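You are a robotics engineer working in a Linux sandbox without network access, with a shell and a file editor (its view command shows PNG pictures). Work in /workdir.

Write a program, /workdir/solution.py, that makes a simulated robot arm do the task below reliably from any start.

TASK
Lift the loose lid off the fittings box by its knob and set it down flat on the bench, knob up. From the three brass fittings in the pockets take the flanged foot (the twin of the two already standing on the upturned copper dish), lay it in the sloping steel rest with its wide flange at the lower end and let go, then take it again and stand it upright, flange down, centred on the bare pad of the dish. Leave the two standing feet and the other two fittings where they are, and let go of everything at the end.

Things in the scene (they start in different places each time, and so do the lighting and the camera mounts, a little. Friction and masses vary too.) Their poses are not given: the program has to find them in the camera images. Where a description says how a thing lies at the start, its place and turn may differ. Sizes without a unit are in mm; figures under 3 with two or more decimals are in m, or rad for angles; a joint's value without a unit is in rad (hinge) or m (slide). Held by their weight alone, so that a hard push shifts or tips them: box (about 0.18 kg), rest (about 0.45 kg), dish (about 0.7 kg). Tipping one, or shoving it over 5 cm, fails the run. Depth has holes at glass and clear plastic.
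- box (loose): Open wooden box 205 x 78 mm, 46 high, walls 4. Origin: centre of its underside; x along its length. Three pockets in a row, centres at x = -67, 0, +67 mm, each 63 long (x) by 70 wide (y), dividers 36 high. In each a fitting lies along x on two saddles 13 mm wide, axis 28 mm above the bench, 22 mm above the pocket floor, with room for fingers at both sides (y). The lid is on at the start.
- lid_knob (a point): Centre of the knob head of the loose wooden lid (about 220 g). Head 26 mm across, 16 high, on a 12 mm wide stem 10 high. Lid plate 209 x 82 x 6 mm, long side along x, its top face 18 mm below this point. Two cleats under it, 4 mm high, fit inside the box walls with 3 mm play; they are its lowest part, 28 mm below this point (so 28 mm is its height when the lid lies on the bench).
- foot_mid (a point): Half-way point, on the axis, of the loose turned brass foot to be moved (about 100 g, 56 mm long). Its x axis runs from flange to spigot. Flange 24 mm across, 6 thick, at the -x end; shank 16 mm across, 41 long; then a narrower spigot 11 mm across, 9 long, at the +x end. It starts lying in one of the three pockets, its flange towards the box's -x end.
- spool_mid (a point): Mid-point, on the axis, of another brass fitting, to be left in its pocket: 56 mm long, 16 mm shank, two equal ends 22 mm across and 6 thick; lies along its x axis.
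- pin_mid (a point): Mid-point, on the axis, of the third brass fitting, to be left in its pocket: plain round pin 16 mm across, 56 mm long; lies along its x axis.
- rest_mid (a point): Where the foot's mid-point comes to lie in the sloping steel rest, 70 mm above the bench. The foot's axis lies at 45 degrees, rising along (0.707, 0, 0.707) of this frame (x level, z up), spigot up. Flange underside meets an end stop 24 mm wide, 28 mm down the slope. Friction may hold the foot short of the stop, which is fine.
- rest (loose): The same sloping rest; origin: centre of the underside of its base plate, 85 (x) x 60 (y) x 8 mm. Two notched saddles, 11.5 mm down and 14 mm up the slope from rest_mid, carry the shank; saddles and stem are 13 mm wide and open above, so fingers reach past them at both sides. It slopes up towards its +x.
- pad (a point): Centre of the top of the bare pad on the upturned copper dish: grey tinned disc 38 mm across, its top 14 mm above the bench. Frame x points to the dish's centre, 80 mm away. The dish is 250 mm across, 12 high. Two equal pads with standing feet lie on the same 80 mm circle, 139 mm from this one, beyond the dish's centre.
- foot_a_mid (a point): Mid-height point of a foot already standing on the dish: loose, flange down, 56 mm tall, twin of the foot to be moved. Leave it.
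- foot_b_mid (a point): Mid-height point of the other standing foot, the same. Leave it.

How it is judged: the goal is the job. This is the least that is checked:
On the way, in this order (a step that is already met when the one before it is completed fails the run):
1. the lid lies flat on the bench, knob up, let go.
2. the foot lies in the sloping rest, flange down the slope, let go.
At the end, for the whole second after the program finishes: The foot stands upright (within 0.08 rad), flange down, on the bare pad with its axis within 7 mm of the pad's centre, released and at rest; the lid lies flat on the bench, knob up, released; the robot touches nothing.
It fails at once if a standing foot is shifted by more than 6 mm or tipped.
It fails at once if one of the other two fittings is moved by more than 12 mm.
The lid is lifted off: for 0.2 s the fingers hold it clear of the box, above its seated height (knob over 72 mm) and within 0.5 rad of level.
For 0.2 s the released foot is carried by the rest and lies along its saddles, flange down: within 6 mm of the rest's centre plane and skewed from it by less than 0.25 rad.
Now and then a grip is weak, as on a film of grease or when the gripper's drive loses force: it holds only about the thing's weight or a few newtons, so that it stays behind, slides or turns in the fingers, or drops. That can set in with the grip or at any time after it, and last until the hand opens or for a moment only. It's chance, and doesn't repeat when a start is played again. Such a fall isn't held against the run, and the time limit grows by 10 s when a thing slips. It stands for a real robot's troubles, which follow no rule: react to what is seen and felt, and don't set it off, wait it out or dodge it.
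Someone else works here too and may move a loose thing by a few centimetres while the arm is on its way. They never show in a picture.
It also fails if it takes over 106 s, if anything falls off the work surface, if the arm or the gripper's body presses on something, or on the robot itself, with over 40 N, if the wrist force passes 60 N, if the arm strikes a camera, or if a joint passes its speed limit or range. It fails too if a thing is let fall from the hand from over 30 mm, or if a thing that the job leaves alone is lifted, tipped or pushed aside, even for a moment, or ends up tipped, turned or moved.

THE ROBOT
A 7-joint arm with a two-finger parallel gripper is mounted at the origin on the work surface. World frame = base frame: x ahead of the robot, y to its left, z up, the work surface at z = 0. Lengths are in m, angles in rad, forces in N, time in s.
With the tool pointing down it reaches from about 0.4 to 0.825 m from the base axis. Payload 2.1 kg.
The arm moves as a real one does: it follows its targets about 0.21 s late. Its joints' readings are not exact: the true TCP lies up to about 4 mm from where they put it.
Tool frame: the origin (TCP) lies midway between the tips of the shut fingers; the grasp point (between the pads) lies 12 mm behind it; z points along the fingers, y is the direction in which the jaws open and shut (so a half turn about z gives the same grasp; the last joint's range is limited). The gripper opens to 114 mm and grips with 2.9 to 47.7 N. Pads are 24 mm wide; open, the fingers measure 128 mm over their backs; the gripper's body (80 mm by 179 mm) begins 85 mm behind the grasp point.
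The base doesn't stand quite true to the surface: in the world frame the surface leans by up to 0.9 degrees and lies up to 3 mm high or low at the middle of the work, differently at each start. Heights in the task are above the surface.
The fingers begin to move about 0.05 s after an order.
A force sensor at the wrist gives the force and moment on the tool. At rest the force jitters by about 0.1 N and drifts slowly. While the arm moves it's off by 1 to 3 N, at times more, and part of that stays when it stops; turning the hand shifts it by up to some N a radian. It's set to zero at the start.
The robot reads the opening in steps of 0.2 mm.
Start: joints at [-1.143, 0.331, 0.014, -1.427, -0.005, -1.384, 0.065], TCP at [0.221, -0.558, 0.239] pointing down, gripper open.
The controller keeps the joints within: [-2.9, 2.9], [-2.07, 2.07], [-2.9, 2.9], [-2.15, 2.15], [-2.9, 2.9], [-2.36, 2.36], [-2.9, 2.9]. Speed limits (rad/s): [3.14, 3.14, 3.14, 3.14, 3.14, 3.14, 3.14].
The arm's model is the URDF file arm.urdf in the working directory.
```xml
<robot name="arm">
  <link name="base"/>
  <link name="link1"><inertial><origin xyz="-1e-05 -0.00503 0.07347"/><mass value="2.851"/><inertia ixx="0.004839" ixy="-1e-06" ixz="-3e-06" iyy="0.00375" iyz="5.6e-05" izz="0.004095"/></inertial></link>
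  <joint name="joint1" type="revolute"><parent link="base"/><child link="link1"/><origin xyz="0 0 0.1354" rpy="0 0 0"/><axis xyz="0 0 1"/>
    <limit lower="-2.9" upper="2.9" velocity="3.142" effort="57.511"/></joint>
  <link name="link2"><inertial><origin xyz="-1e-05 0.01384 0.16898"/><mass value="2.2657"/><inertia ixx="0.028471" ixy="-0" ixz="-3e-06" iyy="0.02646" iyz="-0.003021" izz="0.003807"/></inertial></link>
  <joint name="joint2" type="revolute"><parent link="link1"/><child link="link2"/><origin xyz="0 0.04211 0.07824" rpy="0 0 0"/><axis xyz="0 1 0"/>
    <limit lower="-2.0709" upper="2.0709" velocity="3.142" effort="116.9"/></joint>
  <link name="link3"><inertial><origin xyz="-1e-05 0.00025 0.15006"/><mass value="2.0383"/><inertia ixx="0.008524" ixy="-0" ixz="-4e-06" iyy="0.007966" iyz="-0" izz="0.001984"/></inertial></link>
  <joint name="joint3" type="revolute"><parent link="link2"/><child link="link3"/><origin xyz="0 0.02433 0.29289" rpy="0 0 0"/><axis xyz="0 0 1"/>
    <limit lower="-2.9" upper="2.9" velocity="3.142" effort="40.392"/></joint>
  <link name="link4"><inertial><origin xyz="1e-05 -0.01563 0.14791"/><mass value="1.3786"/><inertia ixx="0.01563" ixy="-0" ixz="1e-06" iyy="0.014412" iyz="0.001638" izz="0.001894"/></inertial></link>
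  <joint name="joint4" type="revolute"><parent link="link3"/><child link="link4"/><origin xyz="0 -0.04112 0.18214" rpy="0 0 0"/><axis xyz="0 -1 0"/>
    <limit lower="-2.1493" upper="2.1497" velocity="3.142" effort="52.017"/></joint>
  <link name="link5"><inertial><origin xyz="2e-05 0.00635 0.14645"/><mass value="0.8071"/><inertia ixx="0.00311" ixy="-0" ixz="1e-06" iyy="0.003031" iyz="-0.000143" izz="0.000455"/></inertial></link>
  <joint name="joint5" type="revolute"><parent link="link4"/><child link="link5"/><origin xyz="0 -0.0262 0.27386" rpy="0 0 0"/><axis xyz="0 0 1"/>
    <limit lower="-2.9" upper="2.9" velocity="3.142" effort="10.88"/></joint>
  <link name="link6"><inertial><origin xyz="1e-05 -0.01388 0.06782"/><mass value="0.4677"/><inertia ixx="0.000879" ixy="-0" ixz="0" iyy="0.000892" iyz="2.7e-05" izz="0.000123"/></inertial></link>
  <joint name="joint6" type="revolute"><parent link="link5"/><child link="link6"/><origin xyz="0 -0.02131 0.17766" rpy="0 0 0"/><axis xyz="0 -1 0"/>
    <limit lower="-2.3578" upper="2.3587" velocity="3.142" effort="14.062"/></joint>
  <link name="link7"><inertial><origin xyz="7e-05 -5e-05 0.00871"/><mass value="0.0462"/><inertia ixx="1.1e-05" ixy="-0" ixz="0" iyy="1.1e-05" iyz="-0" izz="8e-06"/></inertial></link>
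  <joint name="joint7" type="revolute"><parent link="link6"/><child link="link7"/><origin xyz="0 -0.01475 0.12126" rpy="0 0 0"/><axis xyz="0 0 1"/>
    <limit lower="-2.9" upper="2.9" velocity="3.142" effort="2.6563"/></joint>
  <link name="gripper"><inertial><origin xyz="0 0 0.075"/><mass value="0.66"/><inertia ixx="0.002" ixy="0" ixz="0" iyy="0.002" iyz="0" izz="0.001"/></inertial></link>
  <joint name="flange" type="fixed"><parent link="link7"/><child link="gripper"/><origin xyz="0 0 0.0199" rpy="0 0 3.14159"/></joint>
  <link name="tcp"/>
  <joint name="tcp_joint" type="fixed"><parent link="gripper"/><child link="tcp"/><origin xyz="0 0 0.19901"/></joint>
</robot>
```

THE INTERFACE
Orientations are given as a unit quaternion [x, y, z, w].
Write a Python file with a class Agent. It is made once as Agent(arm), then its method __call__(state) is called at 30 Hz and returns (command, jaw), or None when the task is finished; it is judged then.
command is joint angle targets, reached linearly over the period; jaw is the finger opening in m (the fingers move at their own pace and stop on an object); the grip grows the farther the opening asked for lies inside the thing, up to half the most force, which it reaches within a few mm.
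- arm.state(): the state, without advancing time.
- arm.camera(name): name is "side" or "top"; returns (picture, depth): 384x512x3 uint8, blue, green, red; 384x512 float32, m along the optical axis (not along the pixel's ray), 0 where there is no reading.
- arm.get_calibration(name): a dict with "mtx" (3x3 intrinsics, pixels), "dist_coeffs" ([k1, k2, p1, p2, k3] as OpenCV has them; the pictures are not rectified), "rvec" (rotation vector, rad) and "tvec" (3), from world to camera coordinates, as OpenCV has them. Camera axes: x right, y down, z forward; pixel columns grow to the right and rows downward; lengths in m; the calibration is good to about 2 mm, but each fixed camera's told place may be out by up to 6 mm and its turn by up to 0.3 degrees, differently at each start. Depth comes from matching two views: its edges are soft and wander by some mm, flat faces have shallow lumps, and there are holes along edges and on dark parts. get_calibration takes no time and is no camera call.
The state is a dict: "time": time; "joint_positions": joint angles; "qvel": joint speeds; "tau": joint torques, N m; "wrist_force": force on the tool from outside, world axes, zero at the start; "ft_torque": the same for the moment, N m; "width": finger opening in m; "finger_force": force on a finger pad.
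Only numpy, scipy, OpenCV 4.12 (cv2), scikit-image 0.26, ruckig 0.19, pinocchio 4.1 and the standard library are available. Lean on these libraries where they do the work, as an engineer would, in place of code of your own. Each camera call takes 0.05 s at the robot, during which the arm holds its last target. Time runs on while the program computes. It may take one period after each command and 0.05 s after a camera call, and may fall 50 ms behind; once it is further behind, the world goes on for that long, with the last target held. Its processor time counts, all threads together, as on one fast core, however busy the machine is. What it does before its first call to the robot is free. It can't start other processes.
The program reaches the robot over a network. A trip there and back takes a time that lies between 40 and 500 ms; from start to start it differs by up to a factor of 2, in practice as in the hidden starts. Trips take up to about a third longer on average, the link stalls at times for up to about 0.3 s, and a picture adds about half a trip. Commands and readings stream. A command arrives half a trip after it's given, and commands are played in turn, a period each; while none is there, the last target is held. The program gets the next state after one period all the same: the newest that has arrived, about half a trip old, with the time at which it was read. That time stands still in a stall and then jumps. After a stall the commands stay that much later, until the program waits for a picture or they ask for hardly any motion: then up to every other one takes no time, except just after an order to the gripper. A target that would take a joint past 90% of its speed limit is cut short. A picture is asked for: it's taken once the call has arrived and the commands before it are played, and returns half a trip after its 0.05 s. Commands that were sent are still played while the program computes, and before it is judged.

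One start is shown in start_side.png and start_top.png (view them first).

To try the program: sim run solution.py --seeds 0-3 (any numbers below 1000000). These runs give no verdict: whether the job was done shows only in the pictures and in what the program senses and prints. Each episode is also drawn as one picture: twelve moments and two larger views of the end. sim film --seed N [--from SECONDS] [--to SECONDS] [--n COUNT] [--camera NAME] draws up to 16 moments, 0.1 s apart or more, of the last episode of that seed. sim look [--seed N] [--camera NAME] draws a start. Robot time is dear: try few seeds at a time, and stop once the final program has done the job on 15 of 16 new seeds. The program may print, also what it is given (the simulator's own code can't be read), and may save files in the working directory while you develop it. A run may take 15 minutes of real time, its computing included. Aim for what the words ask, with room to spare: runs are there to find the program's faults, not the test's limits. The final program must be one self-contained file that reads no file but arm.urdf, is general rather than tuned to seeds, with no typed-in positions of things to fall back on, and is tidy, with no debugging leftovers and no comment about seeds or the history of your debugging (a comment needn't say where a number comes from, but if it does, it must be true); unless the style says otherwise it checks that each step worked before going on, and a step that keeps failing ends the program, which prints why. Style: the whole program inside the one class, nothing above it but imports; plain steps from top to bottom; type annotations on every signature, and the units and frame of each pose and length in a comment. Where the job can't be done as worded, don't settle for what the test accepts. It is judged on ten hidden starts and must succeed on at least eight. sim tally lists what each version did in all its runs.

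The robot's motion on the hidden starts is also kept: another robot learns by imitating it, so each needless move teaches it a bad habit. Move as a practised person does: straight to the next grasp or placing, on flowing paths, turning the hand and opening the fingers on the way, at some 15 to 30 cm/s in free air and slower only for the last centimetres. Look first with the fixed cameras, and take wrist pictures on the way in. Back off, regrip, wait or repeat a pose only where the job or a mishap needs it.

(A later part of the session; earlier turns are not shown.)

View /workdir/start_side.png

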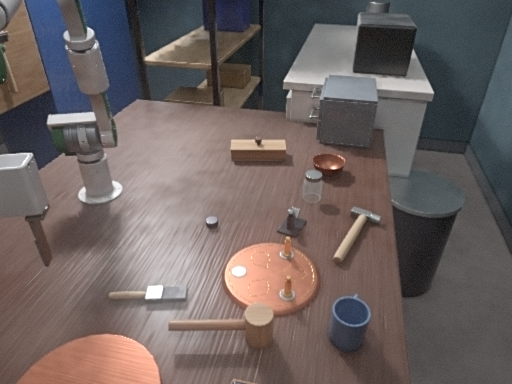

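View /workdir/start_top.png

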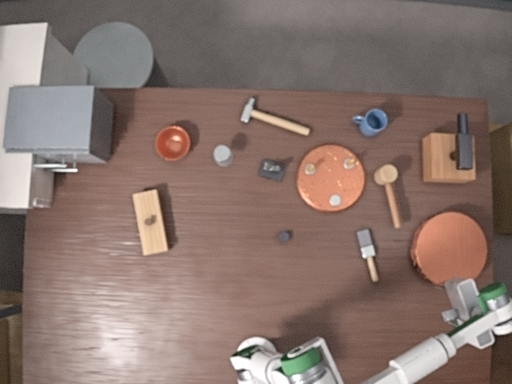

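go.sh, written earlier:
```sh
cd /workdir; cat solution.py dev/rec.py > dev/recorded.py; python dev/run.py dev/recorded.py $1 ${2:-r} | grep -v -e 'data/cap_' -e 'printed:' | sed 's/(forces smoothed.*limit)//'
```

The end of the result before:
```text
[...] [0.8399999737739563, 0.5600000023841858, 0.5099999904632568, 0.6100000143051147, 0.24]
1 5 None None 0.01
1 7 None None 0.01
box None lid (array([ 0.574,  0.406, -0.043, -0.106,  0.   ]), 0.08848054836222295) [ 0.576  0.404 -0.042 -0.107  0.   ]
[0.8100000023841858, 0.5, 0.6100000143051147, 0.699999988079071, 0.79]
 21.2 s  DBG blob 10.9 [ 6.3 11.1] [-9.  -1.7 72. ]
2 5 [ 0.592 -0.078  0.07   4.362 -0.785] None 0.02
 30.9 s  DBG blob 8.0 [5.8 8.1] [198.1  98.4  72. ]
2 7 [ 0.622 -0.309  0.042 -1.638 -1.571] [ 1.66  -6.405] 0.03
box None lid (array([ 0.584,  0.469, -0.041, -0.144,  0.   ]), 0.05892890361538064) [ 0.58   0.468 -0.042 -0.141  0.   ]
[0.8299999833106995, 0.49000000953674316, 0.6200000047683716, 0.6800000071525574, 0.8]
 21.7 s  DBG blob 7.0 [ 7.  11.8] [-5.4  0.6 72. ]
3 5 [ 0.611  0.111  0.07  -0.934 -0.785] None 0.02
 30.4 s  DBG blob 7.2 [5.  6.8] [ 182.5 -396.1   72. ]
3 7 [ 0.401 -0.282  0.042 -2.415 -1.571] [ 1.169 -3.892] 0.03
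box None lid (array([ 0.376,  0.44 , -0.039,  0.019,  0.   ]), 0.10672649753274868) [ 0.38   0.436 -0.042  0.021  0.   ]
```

```bash
cd /workdir && cat -n solution.py | sed -n 1,480p
```

```bash
cd /workdir && cat -n solution.py | sed -n 481,1000p
```

```bash
cd /workdir && cat dev/go.sh dev/rec.py dev/off.py dev/log.py dev/t.py; ls data pics; sim tally
```

```text
     1	import itertools
     2	from collections.abc import Callable, Generator, Sequence
     3	from typing import Any
     4	
     5	import cv2
     6	import numpy as np
     7	import pinocchio as pin
     8	from scipy.ndimage import convolve1d
     9	from scipy.spatial.transform import Rotation
    10	
    11	
    12	class Agent:
    13	    """Lid off the box, foot from the box to the sloping rest, foot from the rest to the bare pad.
    14	
    15	    Units and frames, unless a comment says otherwise: lengths in m, angles in rad, forces in N.
    16	    The bench frame is the base frame levelled so that the bench is z = 0 as the cameras see it.
    17	    A pose is [x, y, z, yaw, pitch] in the bench frame: a turn about z, then about the new y.
    18	    The hand's frame has its origin at the TCP, y along the jaws and z from the tips to the wrist.
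    19	    The foot's frame has its origin at its mid-point and x from flange to spigot.
    20	    Box, lid, rest, dish and pad poses lie at z = 0; a lid that is off its seat has z = its rise.
    21	    """
    22	
    23	    Steps = Generator[tuple[np.ndarray, float], None, Any]  # yields one (joints, jaw) per period
    24	    Leg = tuple[np.ndarray, float]  # hand pose to head for, and speed in m/s
    25	    Model = Callable[[np.ndarray, np.ndarray], list[np.ndarray]]  # pose, eye -> convex parts, nearest first
    26	    Window = tuple[slice, slice]  # rows and columns of a picture
    27	
    28	    RATE = 30  # commands per second
    29	    FAST, BRISK, NEAR, CREEP = 0.28, 0.16, 0.08, 0.025  # hand speeds, m/s
    30	    TURN = 1.5  # the hand's turning speed, rad/s
    31	    TRAVEL = 0.125  # TCP height above the bench that clears the things on it, m
    32	    FIRM, BUMP = 12.0, 7.0  # least finger force of a sound grip; jump in wrist force that means contact, N
    33	    EMPTY = 0.008  # opening below which the fingers hold nothing, m
    34	    CELL = 0.004  # side of a cell of the bench charts, m
    35	    BOTH = ("top", "side")
    36	    POCKETS = (-0.067, 0.0, 0.067)  # pocket centres along the box's x, m
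    37	    # Turned shapes as (radius, start, end) along their own x, mm: foot, foot reversed, spool, pin.
    38	    FOOT = ((12, -28, -22), (8, -22, 19), (5.5, 19, 28))
    39	    FITTINGS = (FOOT, ((5.5, -28, -19), (8, -19, 22), (12, 22, 28)),
    40	                ((11, -28, -22), (8, -22, 22), (11, 22, 28)), ((8, -28, 28),))
    41	
    42	    def __init__(self, arm: Any) -> None:
    43	        cv2.setNumThreads(1)
    44	        self.arm = arm
    45	        self.robot = pin.buildModelFromUrdf("arm.urdf")
    46	        self.robot_data = self.robot.createData()
    47	        self.tcp = self.robot.getFrameId("tcp")
    48	        self.cams = {name: self.set_up_camera(arm.get_calibration(name)) for name in self.BOTH}
    49	        x, y = np.meshgrid(np.arange(0.1, 1.0, self.CELL), np.arange(-0.8, 0.8, self.CELL))
    50	        self.cells = np.dstack([x, y, np.zeros(x.shape)])  # chart cells over the arm's reach, m, bench frame
    51	        self.base = np.eye(4)  # the robot's base in the bench frame, corrected by each sighting of the hand
    52	        self.held = np.zeros(5)  # pose of the gripped foot in the hand's frame
    53	        self.holding = False
    54	        self.steps = self.job()
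    55	
    56	    def __call__(self, state: dict[str, Any]) -> tuple[np.ndarray, float] | None:
    57	        self.state = state
    58	        try:
    59	            return next(self.steps, None)
    60	        except RuntimeError as why:
    61	            self.say(f"giving up: {why}")
    62	            return None
    63	
    64	    def say(self, text: str) -> None:
    65	        print(f"{self.state['time']:5.1f} s  {text}")
    66	
    67	    # ------------------------------------------------------------------ the job
    68	
    69	    def job(self) -> Steps:
    70	        """Each round moves the foot one station on from wherever it was last seen."""
    71	        self.survey()
    72	        yield from self.remove_lid()
    73	        foot = yield from self.choose_fitting()
    74	        rested = False
    75	        for _ in range(7):
    76	            if (yield from self.pick(foot)):
    77	                if rested and not self.is_lying(foot):
    78	                    yield from self.stand_on_pad(foot)
    79	                else:
    80	                    yield from self.lay_in_rest()
    81	            foot = yield from self.find_foot()
    82	            if self.is_in_rest(foot):
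    83	                rested = True
    84	                self.say("the foot lies in the rest")
    85	            elif rested and not self.is_lying(foot):
    86	                miss = np.linalg.norm(foot[:2] - self.pad[:2])
    87	                self.say(f"the foot stands {miss * 1000:.1f} mm from the pad's centre")
    88	                if miss < 0.005:
    89	                    return
    90	        raise RuntimeError("the foot keeps ending up in the wrong place")
    91	
    92	    def survey(self) -> None:
    93	        """Find the bench and the things on it, and bring the two cameras to agree on them."""
    94	        self.take_pictures()
    95	        levellings = [pin.SE3(self.level(name)) for name in self.BOTH]
    96	        self.base = pin.SE3.Interpolate(*levellings, 0.5).homogeneous
    97	        lid, rest, pad, self.dish = self.detect()
    98	        things = [(self.lid_model, [lid], 0.2), (self.rest_model, [rest, rest + [0, 0, 0, np.pi, 0]], 0.2),
    99	                  (self.pad_model, [pad], 0.0)]
   100	        seen = np.zeros((2, 3, 5))  # poses by camera and thing
   101	        for index, (model, guesses, turn) in enumerate(things):
   102	            pose, score = self.search(model, guesses, self.grid(0.016))
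   103	            for camera, name in enumerate(self.BOTH):
   104	                pose, score = self.search(model, [pose], self.grid(0.024), [name])
   105	                pose = seen[camera, index] = self.fit(model, pose, [0.02, 0.02, 0, turn, 0], [name])
   106	                if score < 0.3:
   107	                    raise RuntimeError(f"the {name} camera doesn't show the {('lid', 'rest', 'pad')[index]}")
   108	        agreed = seen.mean(0)
   109	        for camera, name in enumerate(self.BOTH):
   110	            self.register(name, seen[camera], agreed)
   111	        self.lid, self.rest, self.pad = (self.fit(model, pose, [0.02, 0.02, 0, turn, 0])
   112	                                         for (model, _, turn), pose in zip(things, agreed))
   113	        self.box = self.lid
   114	        self.map_bench()
   115	        self.joints = self.state["joint_positions"].copy()
   116	        hand = self.hand_frame(self.joints)
   117	        self.pose = np.r_[hand[:3, 3], np.arctan2(hand[1, 0], hand[0, 0]), 0.0]  # the hand's commanded pose
   118	        self.stride = np.zeros(5)  # its change over the last period
   119	
   120	    def remove_lid(self) -> Steps:
   121	        """Carry the lid by its knob to a free place beside the box."""
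   122	        self.jaw = 0.055
   123	        yield from self.move((self.raised(self.knob_grasp(self.lid), 0.055), self.FAST))
   124	        yield from self.look()
   125	        self.sight_hand(0.012, 1.0)
   126	        self.box = self.lid = yield from self.confirm("lid", self.lid_model, self.lid)
   127	        spot, lift = self.lid_spot(), 0.04
   128	        for _ in range(4):
   129	            grasp, down = self.knob_grasp(self.lid), self.knob_grasp(spot)
   130	            if (yield from self.reach(grasp)) and (yield from self.grip(0.026)):
   131	                over = np.r_[down[:2], 0.05 + lift, down[3:]]
   132	                gap = yield from self.carry(*self.lift_off(0.058 + lift), (over, self.FAST),
   133	                                            (self.raised(down, 0.025), self.FAST),
   134	                                            (self.raised(down, 0.006), self.NEAR), (down, self.CREEP))
   135	                yield from self.release(0.045)
   136	                if gap is not None and gap < 0.005:
   137	                    self.lid = spot
   138	                    self.say("the lid lies on the bench")
   139	                    return
   140	            yield from self.stand_clear(self.pose, 1)
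   141	            self.lid, tilt = self.spot_lid()
   142	            if self.lid[2] < -0.036 and tilt < 0.08:
   143	                self.say("the lid has come to lie flat on the bench")
   144	                return
   145	            self.jaw, lift = 0.055, 0.045 + 0.1 * tilt
   146	        raise RuntimeError("the lid won't come to lie on the bench")
   147	
   148	    def choose_fitting(self) -> Steps:
   149	        """Return the foot's pose in the box, with the hand over it; feel for the flange if the picture is unclear."""
   150	        if self.pose[2] < 0.05 and self.shading(self.pose[:3]):
   151	            yield from self.stand_clear(self.box, 1)
   152	        elif self.pose[2] < 0.05:
   153	            yield from self.look()
   154	            self.sight_hand(0.005, 0.5)
   155	        self.box = yield from self.confirm("box", self.box_model, self.box, 0.0)
   156	        guesses = self.rank_pockets()
   157	        sure = guesses[1][0] - guesses[0][0] > 0.45
   158	        for _, self.pocket, self.way in guesses:
   159	            self.jaw = 0.036
   160	            hover = self.raised(self.plan_grasp(self.in_pocket()), 0.05)
   161	            yield from self.move(*self.rise(0.08, hover), (hover, self.FAST))
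   162	            yield from self.look()
   163	            self.box = yield from self.confirm("box", self.box_model, self.box)
   164	            if sure or (yield from self.feel_flange(self.in_pocket(), 0.014)):
   165	                self.say(f"the foot is in the pocket at {self.pocket * 1000:+.0f} mm ({'seen' if sure else 'felt'})")
   166	                return self.in_pocket()
   167	        raise RuntimeError("no fitting has the foot's flange")
   168	
   169	    def feel_flange(self, foot: np.ndarray, back: float) -> Steps:
   170	        """Shut the fingers to just under the flange's width, `back` m from the mid-point; True if it stops them."""
   171	        self.plan_grasp(foot)
   172	        self.jaw = 0.036
   173	        if not (yield from self.reach(self.hand_for(self.shifted(foot, x=-back)))):
   174	            return False
   175	        self.jaw = 0.022
   176	        yield from self.wait_for_fingers(0.0225, 0.2)
   177	        found = self.state["width"] > 0.0227
   178	        yield from self.release(0.036)
   179	        return found
   180	
   181	    def pick(self, foot: np.ndarray) -> Steps:
   182	        """Grip the foot by its shank; True if the fingers have it."""
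   183	        self.jaw = 0.036 if self.is_lying(foot) else 0.04
   184	        return (yield from self.reach(self.plan_grasp(foot))) and (yield from self.grip(0.016))
   185	
   186	    def lay_in_rest(self) -> Steps:
   187	        """Carry the foot into the saddles, let go and look."""
   188	        hover = self.hand_for(self.raised(self.off_slope(0.03), 0.022))
   189	        if (yield from self.carry(*self.lift_off(self.TRAVEL), (hover, self.FAST))) is None:
   190	            return
   191	        yield from self.look()
   192	        self.sight_hand(0.006, 0.85)
   193	        self.rest = yield from self.confirm("rest", self.rest_model, self.rest)
   194	        up_slope = 0.0025  # m from the foot's place against the end stop
   195	        for tries_left in (2, 1, 0):
   196	            above, close, place = (self.hand_for(self.off_slope(way, up_slope)) for way in (0.028, 0.008, 0.0005))
   197	            gap = yield from self.carry((above, self.BRISK), (close, self.NEAR), (place, self.CREEP))
   198	            if gap is None:
   199	                return
   200	            if gap < 0.0055 or not tries_left:
   201	                break
   202	            self.say(f"the foot met the rest {gap * 1000:.0f} mm early")
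   203	            up_slope += 0.005 if gap > 0.012 else -0.004  # the flange is on the end stop, or on the lower saddle
   204	            yield from self.move((above, self.NEAR), (hover, self.BRISK))
   205	            yield from self.look()
   206	            self.rest = yield from self.confirm("rest", self.rest_model, self.rest)
   207	        yield from self.release(0.04)
   208	        yield from self.look()
   209	        self.sight_hand(0.004, 0.5)
   210	
   211	    def stand_on_pad(self, foot: np.ndarray) -> Steps:
   212	        """Carry the foot from pose `foot` to the pad, stand it there, withdraw and look."""
   213	        hover = self.hand_for(self.upright(self.pad[:2], 0.014 + 0.05, self.held))
   214	        legs = self.lift_off(hover[2])
   215	        if self.is_in_rest(foot):
   216	            out = [self.pose + self.off_slope(way) - self.off_slope(0) for way in (0.003, 0.02)]
   217	            legs = [(out[0], self.CREEP), (out[1], self.NEAR), (np.r_[out[1][:2], self.TRAVEL, out[1][3:]], self.FAST)]
   218	        if np.linalg.norm(hover[:2] - self.pose[:2]) > 0.05:
   219	            legs.append((np.r_[0.25 * self.pose[:2] + 0.75 * hover[:2], self.TRAVEL, hover[3:]], self.FAST))
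   220	        if (yield from self.carry(*legs, (hover, self.FAST))) is None:
   221	            return
   222	        yield from self.look()
   223	        self.sight_hand(0.006, 0.85)
   224	        before = self.pad
   225	        self.pad = yield from self.confirm("pad", self.pad_model, self.pad)
   226	        self.dish = self.dish + self.pad - before
   227	        place = self.hand_for(self.upright(self.pad[:2], 0.014, self.held))
   228	        if (yield from self.carry((self.raised(place, 0.025), self.BRISK), (self.raised(place, 0.007), self.NEAR),
   229	                                  (self.raised(place, -0.0005), self.CREEP))) is None:
   230	            return
   231	        yield from self.release(0.045)
   232	        back = np.copysign(0.035, self.pose[4])  # m along the hand's x, away from the foot
   233	        yield from self.move((self.shifted(self.pose, z=0.015), self.NEAR),
   234	                             (self.shifted(self.pose, back, 0.1), self.FAST))
   235	        yield from self.look()
   236	
   237	    def find_foot(self) -> Steps:
   238	        """Return the foot's pose: from the last look if that shows it in place, else after standing clear."""
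   239	        here = self.measured()
   240	        foot = self.spot_foot(here, 0.15) if self.fresh else None
   241	        if foot is not None and not self.is_lying(foot):
   242	            return foot
   243	        self.say("looking for the foot")
   244	        for side in (1, -1):
   245	            yield from self.stand_clear(here, side)
   246	            self.rest = self.find_again(self.rest_model, self.rest)[0]
   247	            self.box = self.find_again(self.box_model, self.box)[0]
   248	            foot = self.spot_foot(here, 0.3)
   249	            if foot is None:
   250	                continue
   251	            if not self.is_lying(foot) or np.allclose(foot, self.in_pocket()):
   252	                return foot
   253	            for guess in self.lying_poses(foot):
   254	                if (yield from self.feel_flange(guess, 0.02)):
   255	                    return guess
   256	        raise RuntimeError("the foot is nowhere to be seen or can't be reached")
   257	
   258	    # ------------------------------------------------------------------ places and grasps
   259	
   260	    def knob_grasp(self, lid: np.ndarray) -> np.ndarray:
   261	        """Hand pose on the knob, jaws along the lid, which shows the hand's broad face to the side camera."""
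   262	        return lid + [0, 0, 0.058, -np.pi / 2, 0]
   263	
   264	    def in_pocket(self) -> np.ndarray:
   265	        """Pose of the foot on the saddles of its pocket."""
   266	        return self.shifted(self.box, self.pocket, 0.028) + [0, 0, 0, self.way, 0]
   267	
   268	    def off_slope(self, way: float, up_slope: float = 0.0) -> np.ndarray:
   269	        """Pose of the foot `way` m out of the rest, on a line that clears both end stop and saddles."""
   270	        return self.shifted(self.rest + [0, 0, 0.07, 0, -np.pi / 4], up_slope + 0.26 * way, 0.97 * way)
   271	
   272	    def upright(self, place: np.ndarray, floor: float, held: np.ndarray) -> np.ndarray:
   273	        """Pose of a foot standing at `place` (x, y) on height `floor`, turned so that the hand can hold it so."""
   274	        toward = self.cams["side"]["pose"][:2, 3] - place
   275	        poses = [np.r_[place, floor + 0.028, np.arctan2(toward[1], toward[0]) + turn, -np.pi / 2]
   276	                 for turn in (-0.25, -0.6, -0.95, -1.3, 0.1)]
   277	        lowered = [self.hand_for(np.r_[place, 0.042, pose[3:]], held) for pose in poses]
   278	        return poses[np.argmax([min(self.slack(hand), 0.15) for hand in lowered])]
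   279	
   280	    @staticmethod
   281	    def is_lying(foot: np.ndarray) -> bool:
   282	        return abs(foot[4]) < 0.4
   283	
   284	    @staticmethod
   285	    def is_in_rest(foot: np.ndarray) -> bool:
   286	        return -1.2 < foot[4] < -0.4
   287	
   288	    def plan_grasp(self, foot: np.ndarray) -> np.ndarray:
   289	        """Choose how far the hand leans along the foot so that the arm has room; return the hand's pose."""
   290	        if self.is_lying(foot):
   291	            leans, along, depth, poses = (0.17, 0.3, 0.44, 0.0), -0.002, 0.006, [foot, self.off_slope(0)]
   292	            if foot[2] < 0.024:
   293	                leans, depth = (0.0, 0.17, 0.3, 0.44), 0.005
   294	        else:
   295	            leans, along, depth, poses = (1.13, 0.96, 0.79, 1.3), 0.0, 0.012, [foot]
   296	        holds = [self.shifted(np.array([0, 0, depth, 0, pitch]), x=-along)
   297	                 for lean in leans for pitch in (-lean, np.pi + lean)]
   298	        scores = []
   299	        for held in holds:
   300	            hands = [self.hand_for(pose, held) for pose in poses]
   301	            room = min(0.12, *(self.slack(self.raised(hand, up)) for hand in hands for up in (0, 0.05)))
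   302	            long_turn = abs(hands[0][3] - self.pose[3]) + abs(hands[-1][3] - hands[0][3]) / 2 > 3.0
   303	            scores.append(room - 0.1 * long_turn)
   304	        self.held = holds[np.argmax(scores)]
   305	        return self.hand_for(foot)
   306	
   307	    def hand_for(self, foot: np.ndarray, held: np.ndarray | None = None) -> np.ndarray:
   308	        """Hand pose that brings the foot, at pose `held` in the hand's frame, to pose `foot`."""
   309	        held = self.held if held is None else held
   310	        yaw, pitch = (foot[3], foot[4]) if held[4] < np.pi / 2 else (foot[3] + np.pi, np.pi - foot[4])
   311	        azimuth = np.arctan2(foot[1], foot[0])
   312	        hand = np.r_[foot[:3], azimuth + (yaw - azimuth + np.pi) % (2 * np.pi) - np.pi, pitch - held[4]]
   313	        return self.shifted(hand, -held[0], -held[2])
   314	
   315	    def slack(self, pose: np.ndarray) -> float:
   316	        """How far, in rad, the joints stay from their limits and from a straight elbow or wrist at a hand pose."""
   317	        azimuth = np.arctan2(pose[1], pose[0])
   318	        joints = np.array([azimuth, 0.5, 0, -1.4, 0, -1.2, azimuth - pose[3]])
   319	        for _ in range(3):
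   320	            joints = self.solve(pose, joints)
   321	        miss = np.linalg.norm(self.hand_frame(joints)[:3, 3] - pose[:3])
   322	        return min(*(self.robot.upperPositionLimit - np.abs(joints)), -0.35 - joints[3], -0.3 - joints[5]) - 10 * miss
   323	
   324	    def shading(self, hand: np.ndarray) -> np.ndarray:
   325	        """How many parts of the arm hide the pockets from the top camera, for low TCP positions (..., 3)."""
   326	        eye, count = self.cams["top"]["pose"][:3, 3], 0
   327	        # Hand, wrist and forearm: share of the way from the base, height and radius of the shade in m.
   328	        for share, height, radius in ((1.0, 0.17, 0.08), (1.0, 0.36, 0.12), (0.8, 0.45, 0.12), (0.6, 0.55, 0.12)):
   329	            part = hand * [share, share, 0] + [0, 0, height]
   330	            shade = self.seen_from(self.box, eye + (part - eye) * (eye[2] - 0.03) / (eye[2] - height))
   331	            count = count + (np.hypot((np.abs(shade[..., 0]) - 0.09).clip(0), shade[..., 1]) < radius)
   332	        return count
   333	
   334	    def lid_spot(self) -> np.ndarray:
   335	        """Pose for the lid on free bench near the box, if possible where the arm leaves the pockets in view."""
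   336	        speck = np.ones((2, 2))
   337	        taken = cv2.morphologyEx((self.heights > 0.009).astype(np.float32), cv2.MORPH_OPEN, speck)
   338	        taken[self.within(self.box, self.cells, 0.105, 0.042)] = 1
   339	        for thing, radius in ((self.rest, 0.09), (self.dish, 0.16)):
   340	            taken[np.linalg.norm(self.cells - thing[:3], axis=2) < radius] = 1
   341	        tall = cv2.morphologyEx((self.heights > 0.1).astype(np.uint8), cv2.MORPH_OPEN, speck)
   342	        reach = np.linalg.norm(self.cells, axis=2)
   343	        usable = (cv2.distanceTransform(1 - tall, cv2.DIST_L2, 3) * self.CELL > 0.13) & (reach > 0.43) & (reach < 0.77)
   344	        cost = np.linalg.norm(self.cells - self.box[:3], axis=2) + 0.15 * self.shading(self.cells)
   345	        best, spot = np.inf, None
   346	        for turn in (0.0, -0.3, 0.3, -0.6, 0.6):
   347	            footprint = self.oblong(0.26, 0.134, self.box[3] + turn, 0.16)
   348	            costs = np.where(usable & (cv2.filter2D(taken, -1, footprint) < 0.5), cost + 0.1 * abs(turn), np.inf)
   349	            if costs.min() < best:
   350	                best = costs.min()
   351	                spot = np.r_[self.cells.reshape(-1, 3)[costs.argmin(), :2], -0.042, self.box[3] + turn, 0]
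   352	        if spot is None:
   353	            raise RuntimeError("there is no free place on the bench for the lid")
   354	        return spot
   355	
   356	    # ------------------------------------------------------------------ moving and gripping
   357	
   358	    def reach(self, grasp: np.ndarray) -> Steps:
   359	        """Bring the open fingers to a hand pose, from above unless they are there already; True on arrival."""
   360	        aside, legs = np.linalg.norm(grasp[:2] - self.pose[:2]), []
   361	        if aside > 0.06 or abs(grasp[3] - self.pose[3]) > 0.5:
   362	            over = np.r_[grasp[:2], max(self.TRAVEL - 0.015, grasp[2] + 0.04), grasp[3:]]
   363	            legs = [*self.rise(over[2], over), (over, self.FAST)]
   364	        if legs or self.pose[2] > grasp[2] + 0.04:
   365	            legs.append((self.raised(grasp, 0.03), self.BRISK))
   366	        yield from self.move(*legs, (grasp, self.NEAR))
   367	        return (yield from self.settle(grasp, 0.003)) < 0.005
   368	
   369	    def rise(self, height: float, goal: np.ndarray) -> list[Leg]:
   370	        """A leg straight up to TCP height `height` that starts the turn towards `goal`, if the hand is low."""
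   371	        if self.pose[2] > height - 0.015:
   372	            return []
   373	        turn = 0.2 * (goal - self.pose)[3:] * (not self.within(self.box, self.pose[:3], 0.11, 0.045))
   374	        return [(np.r_[self.pose[:2], height, self.pose[3:] + turn], self.FAST)]
   375	
   376	    def lift_off(self, height: float) -> list[Leg]:
   377	        """Legs that start gently and lift straight up to TCP height `height`."""
   378	        return [(self.raised(self.pose, 0.003), self.CREEP), (self.raised(self.pose, 0.018), self.NEAR),
   379	                (np.r_[self.pose[:2], height, self.pose[3:]], self.FAST)]
   380	
   381	    def grip(self, size: float) -> Steps:
   382	        """Shut the fingers; True if they stop on something `size` m across."""
   383	        self.jaw = 0.0
   384	        yield from self.wait_for_fingers(self.EMPTY, 0.0)
   385	        self.holding = abs(self.state["width"] - size) < 0.0025
   386	        if not self.holding:
   387	            self.say(f"the fingers shut to {self.state['width'] * 1000:.1f} mm, not {size * 1000:.0f} mm")
   388	            yield from self.release(size + 0.022)
   389	        return self.holding
   390	
   391	    def wait_for_fingers(self, shut: float, dwell: float) -> Steps:
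   392	        """Wait until the opening is under `shut` m, or the fingers have pressed for `dwell` s (longer if weakly)."""
   393	        pressed = 0.0
   394	        for _ in range(2 * self.RATE):
   395	            yield self.command(self.pose)
   396	            force = self.state["finger_force"]
   397	            pressed += (force > 2.0) / self.RATE
   398	            if self.state["width"] < shut or pressed > dwell + (0.0 if force > self.FIRM else 0.3):
   399	                return
   400	
   401	    def release(self, opening: float) -> Steps:
   402	        """Open the fingers to `opening` m and wait until they are well on their way."""
   403	        self.holding, self.jaw = False, opening
   404	        for _ in range(2 * self.RATE):
   405	            yield self.command(self.pose)
   406	            if self.state["width"] > opening - 0.01:
   407	                return
   408	
   409	    def carry(self, *legs: Leg) -> Steps:
   410	        """Move with a thing in the fingers. Return how far short (m) contact stopped it, or None if it was lost."""
   411	        start, size, goal, speed = self.pose, self.state["width"], *legs[-1]
   412	        lifting = legs[0][1] == self.CREEP
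   413	        trouble = yield from self.move(*legs, lifting=lifting)
   414	        for tries_left in (2, 1, 0):
   415	            if trouble != "weak":
   416	                break
   417	            self.say("the grip is weak: putting it back to grip again")
   418	            back = [(pose, self.NEAR) for pose, _ in legs[1::-1] if pose[2] < self.pose[2]]
   419	            trouble = yield from self.move(*back, (start, self.CREEP))
   420	            if trouble == "lost":
   421	                break
   422	            yield from self.settle(start, 0.002)
   423	            yield from self.release(size + 0.02)
   424	            if not (yield from self.grip(size)):
   425	                return None
   426	            trouble = yield from self.move(*legs, lifting=tries_left > 0)
   427	        if trouble == "bump" and np.linalg.norm(self.pose[:3] - goal[:3]) > 0.006:
   428	            trouble = yield from self.move((goal, self.CREEP))
   429	        gap = (yield from self.settle(goal, 0.002)) if speed == self.CREEP and trouble != "lost" else 0.0
   430	        if self.state["width"] < self.EMPTY:
   431	            self.say("it slipped out of the fingers")
   432	            self.holding = False
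   433	            return None
   434	        return gap
   435	
   436	    def move(self, *legs: Leg, lifting: bool = False) -> Steps:
   437	        """Run through the legs with rounded corners. Stop early and return why on "lost", "weak" or "bump"."""
   438	        poses = np.array([self.pose] + [pose for pose, _ in legs])
   439	        hops = np.diff(poses, axis=0)
   440	        spans = np.maximum(np.linalg.norm(hops[:, :3], axis=1) / [speed for _, speed in legs],
   441	                           np.linalg.norm(hops[:, 3:], axis=1) / self.TURN)
   442	        ticks = np.r_[0, np.cumsum(spans + 1e-6)] * self.RATE
   443	        path = np.column_stack([np.interp(np.arange(-6, ticks[-1] + 7), ticks, column) for column in poses.T])
   444	        blend = np.hanning(15)
   445	        usual = self.state["wrist_force"]
   446	        for pose in convolve1d(path, blend / blend.sum(), axis=0, mode="nearest")[1:]:
   447	            yield self.command(pose)
   448	            lost = self.holding and self.state["width"] < self.EMPTY
   449	            weak = lifting and self.state["finger_force"] < self.FIRM and np.linalg.norm((pose - poses[0])[:2]) < 0.02
   450	            if lost or weak:
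   451	                yield from self.brake()
   452	                return "lost" if self.state["width"] < self.EMPTY else "weak"
   453	            jump = self.state["wrist_force"] - usual
   454	            usual = usual + 0.05 * jump
   455	            arriving = legs[-1][1] <= self.NEAR and np.linalg.norm(self.measured() - poses[-1, :3]) < 0.045
   456	            if arriving and jump[2] > 0 and np.linalg.norm(jump) > self.BUMP:
   457	                self.pose = np.r_[self.measured(), pose[3:]]
   458	                yield from self.hold(0.5)
   459	                return "bump"
   460	        return None
   461	
   462	    def brake(self) -> Steps:
   463	        """Come smoothly to a stop and wait for the arm to follow."""
   464	        stride = self.stride
   465	        for share in np.linspace(0.85, 0, 6):
   466	            yield self.command(self.pose + share * stride)
   467	        yield from self.settle(self.pose, 0.004)
   468	
   469	    def settle(self, goal: np.ndarray, within: float) -> Steps:
   470	        """Wait until the TCP is `within` m of its command or stalls; return its distance from pose `goal`, m."""
   471	        until = self.state["time"] + 1.5
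   472	        earliest, moved, last = self.state["time"] + 0.7, self.state["time"], self.measured()
   473	        while np.linalg.norm(self.measured() - self.pose[:3]) > within and self.state["time"] < until:
   474	            yield self.command(self.pose)
   475	            if np.linalg.norm(self.measured() - last) > 0.0004:
   476	                moved, last = self.state["time"], self.measured()
   477	            elif self.state["time"] > max(earliest, moved + 0.35):
   478	                break
   479	        return float(np.linalg.norm(self.measured() - goal[:3]))
   480
```

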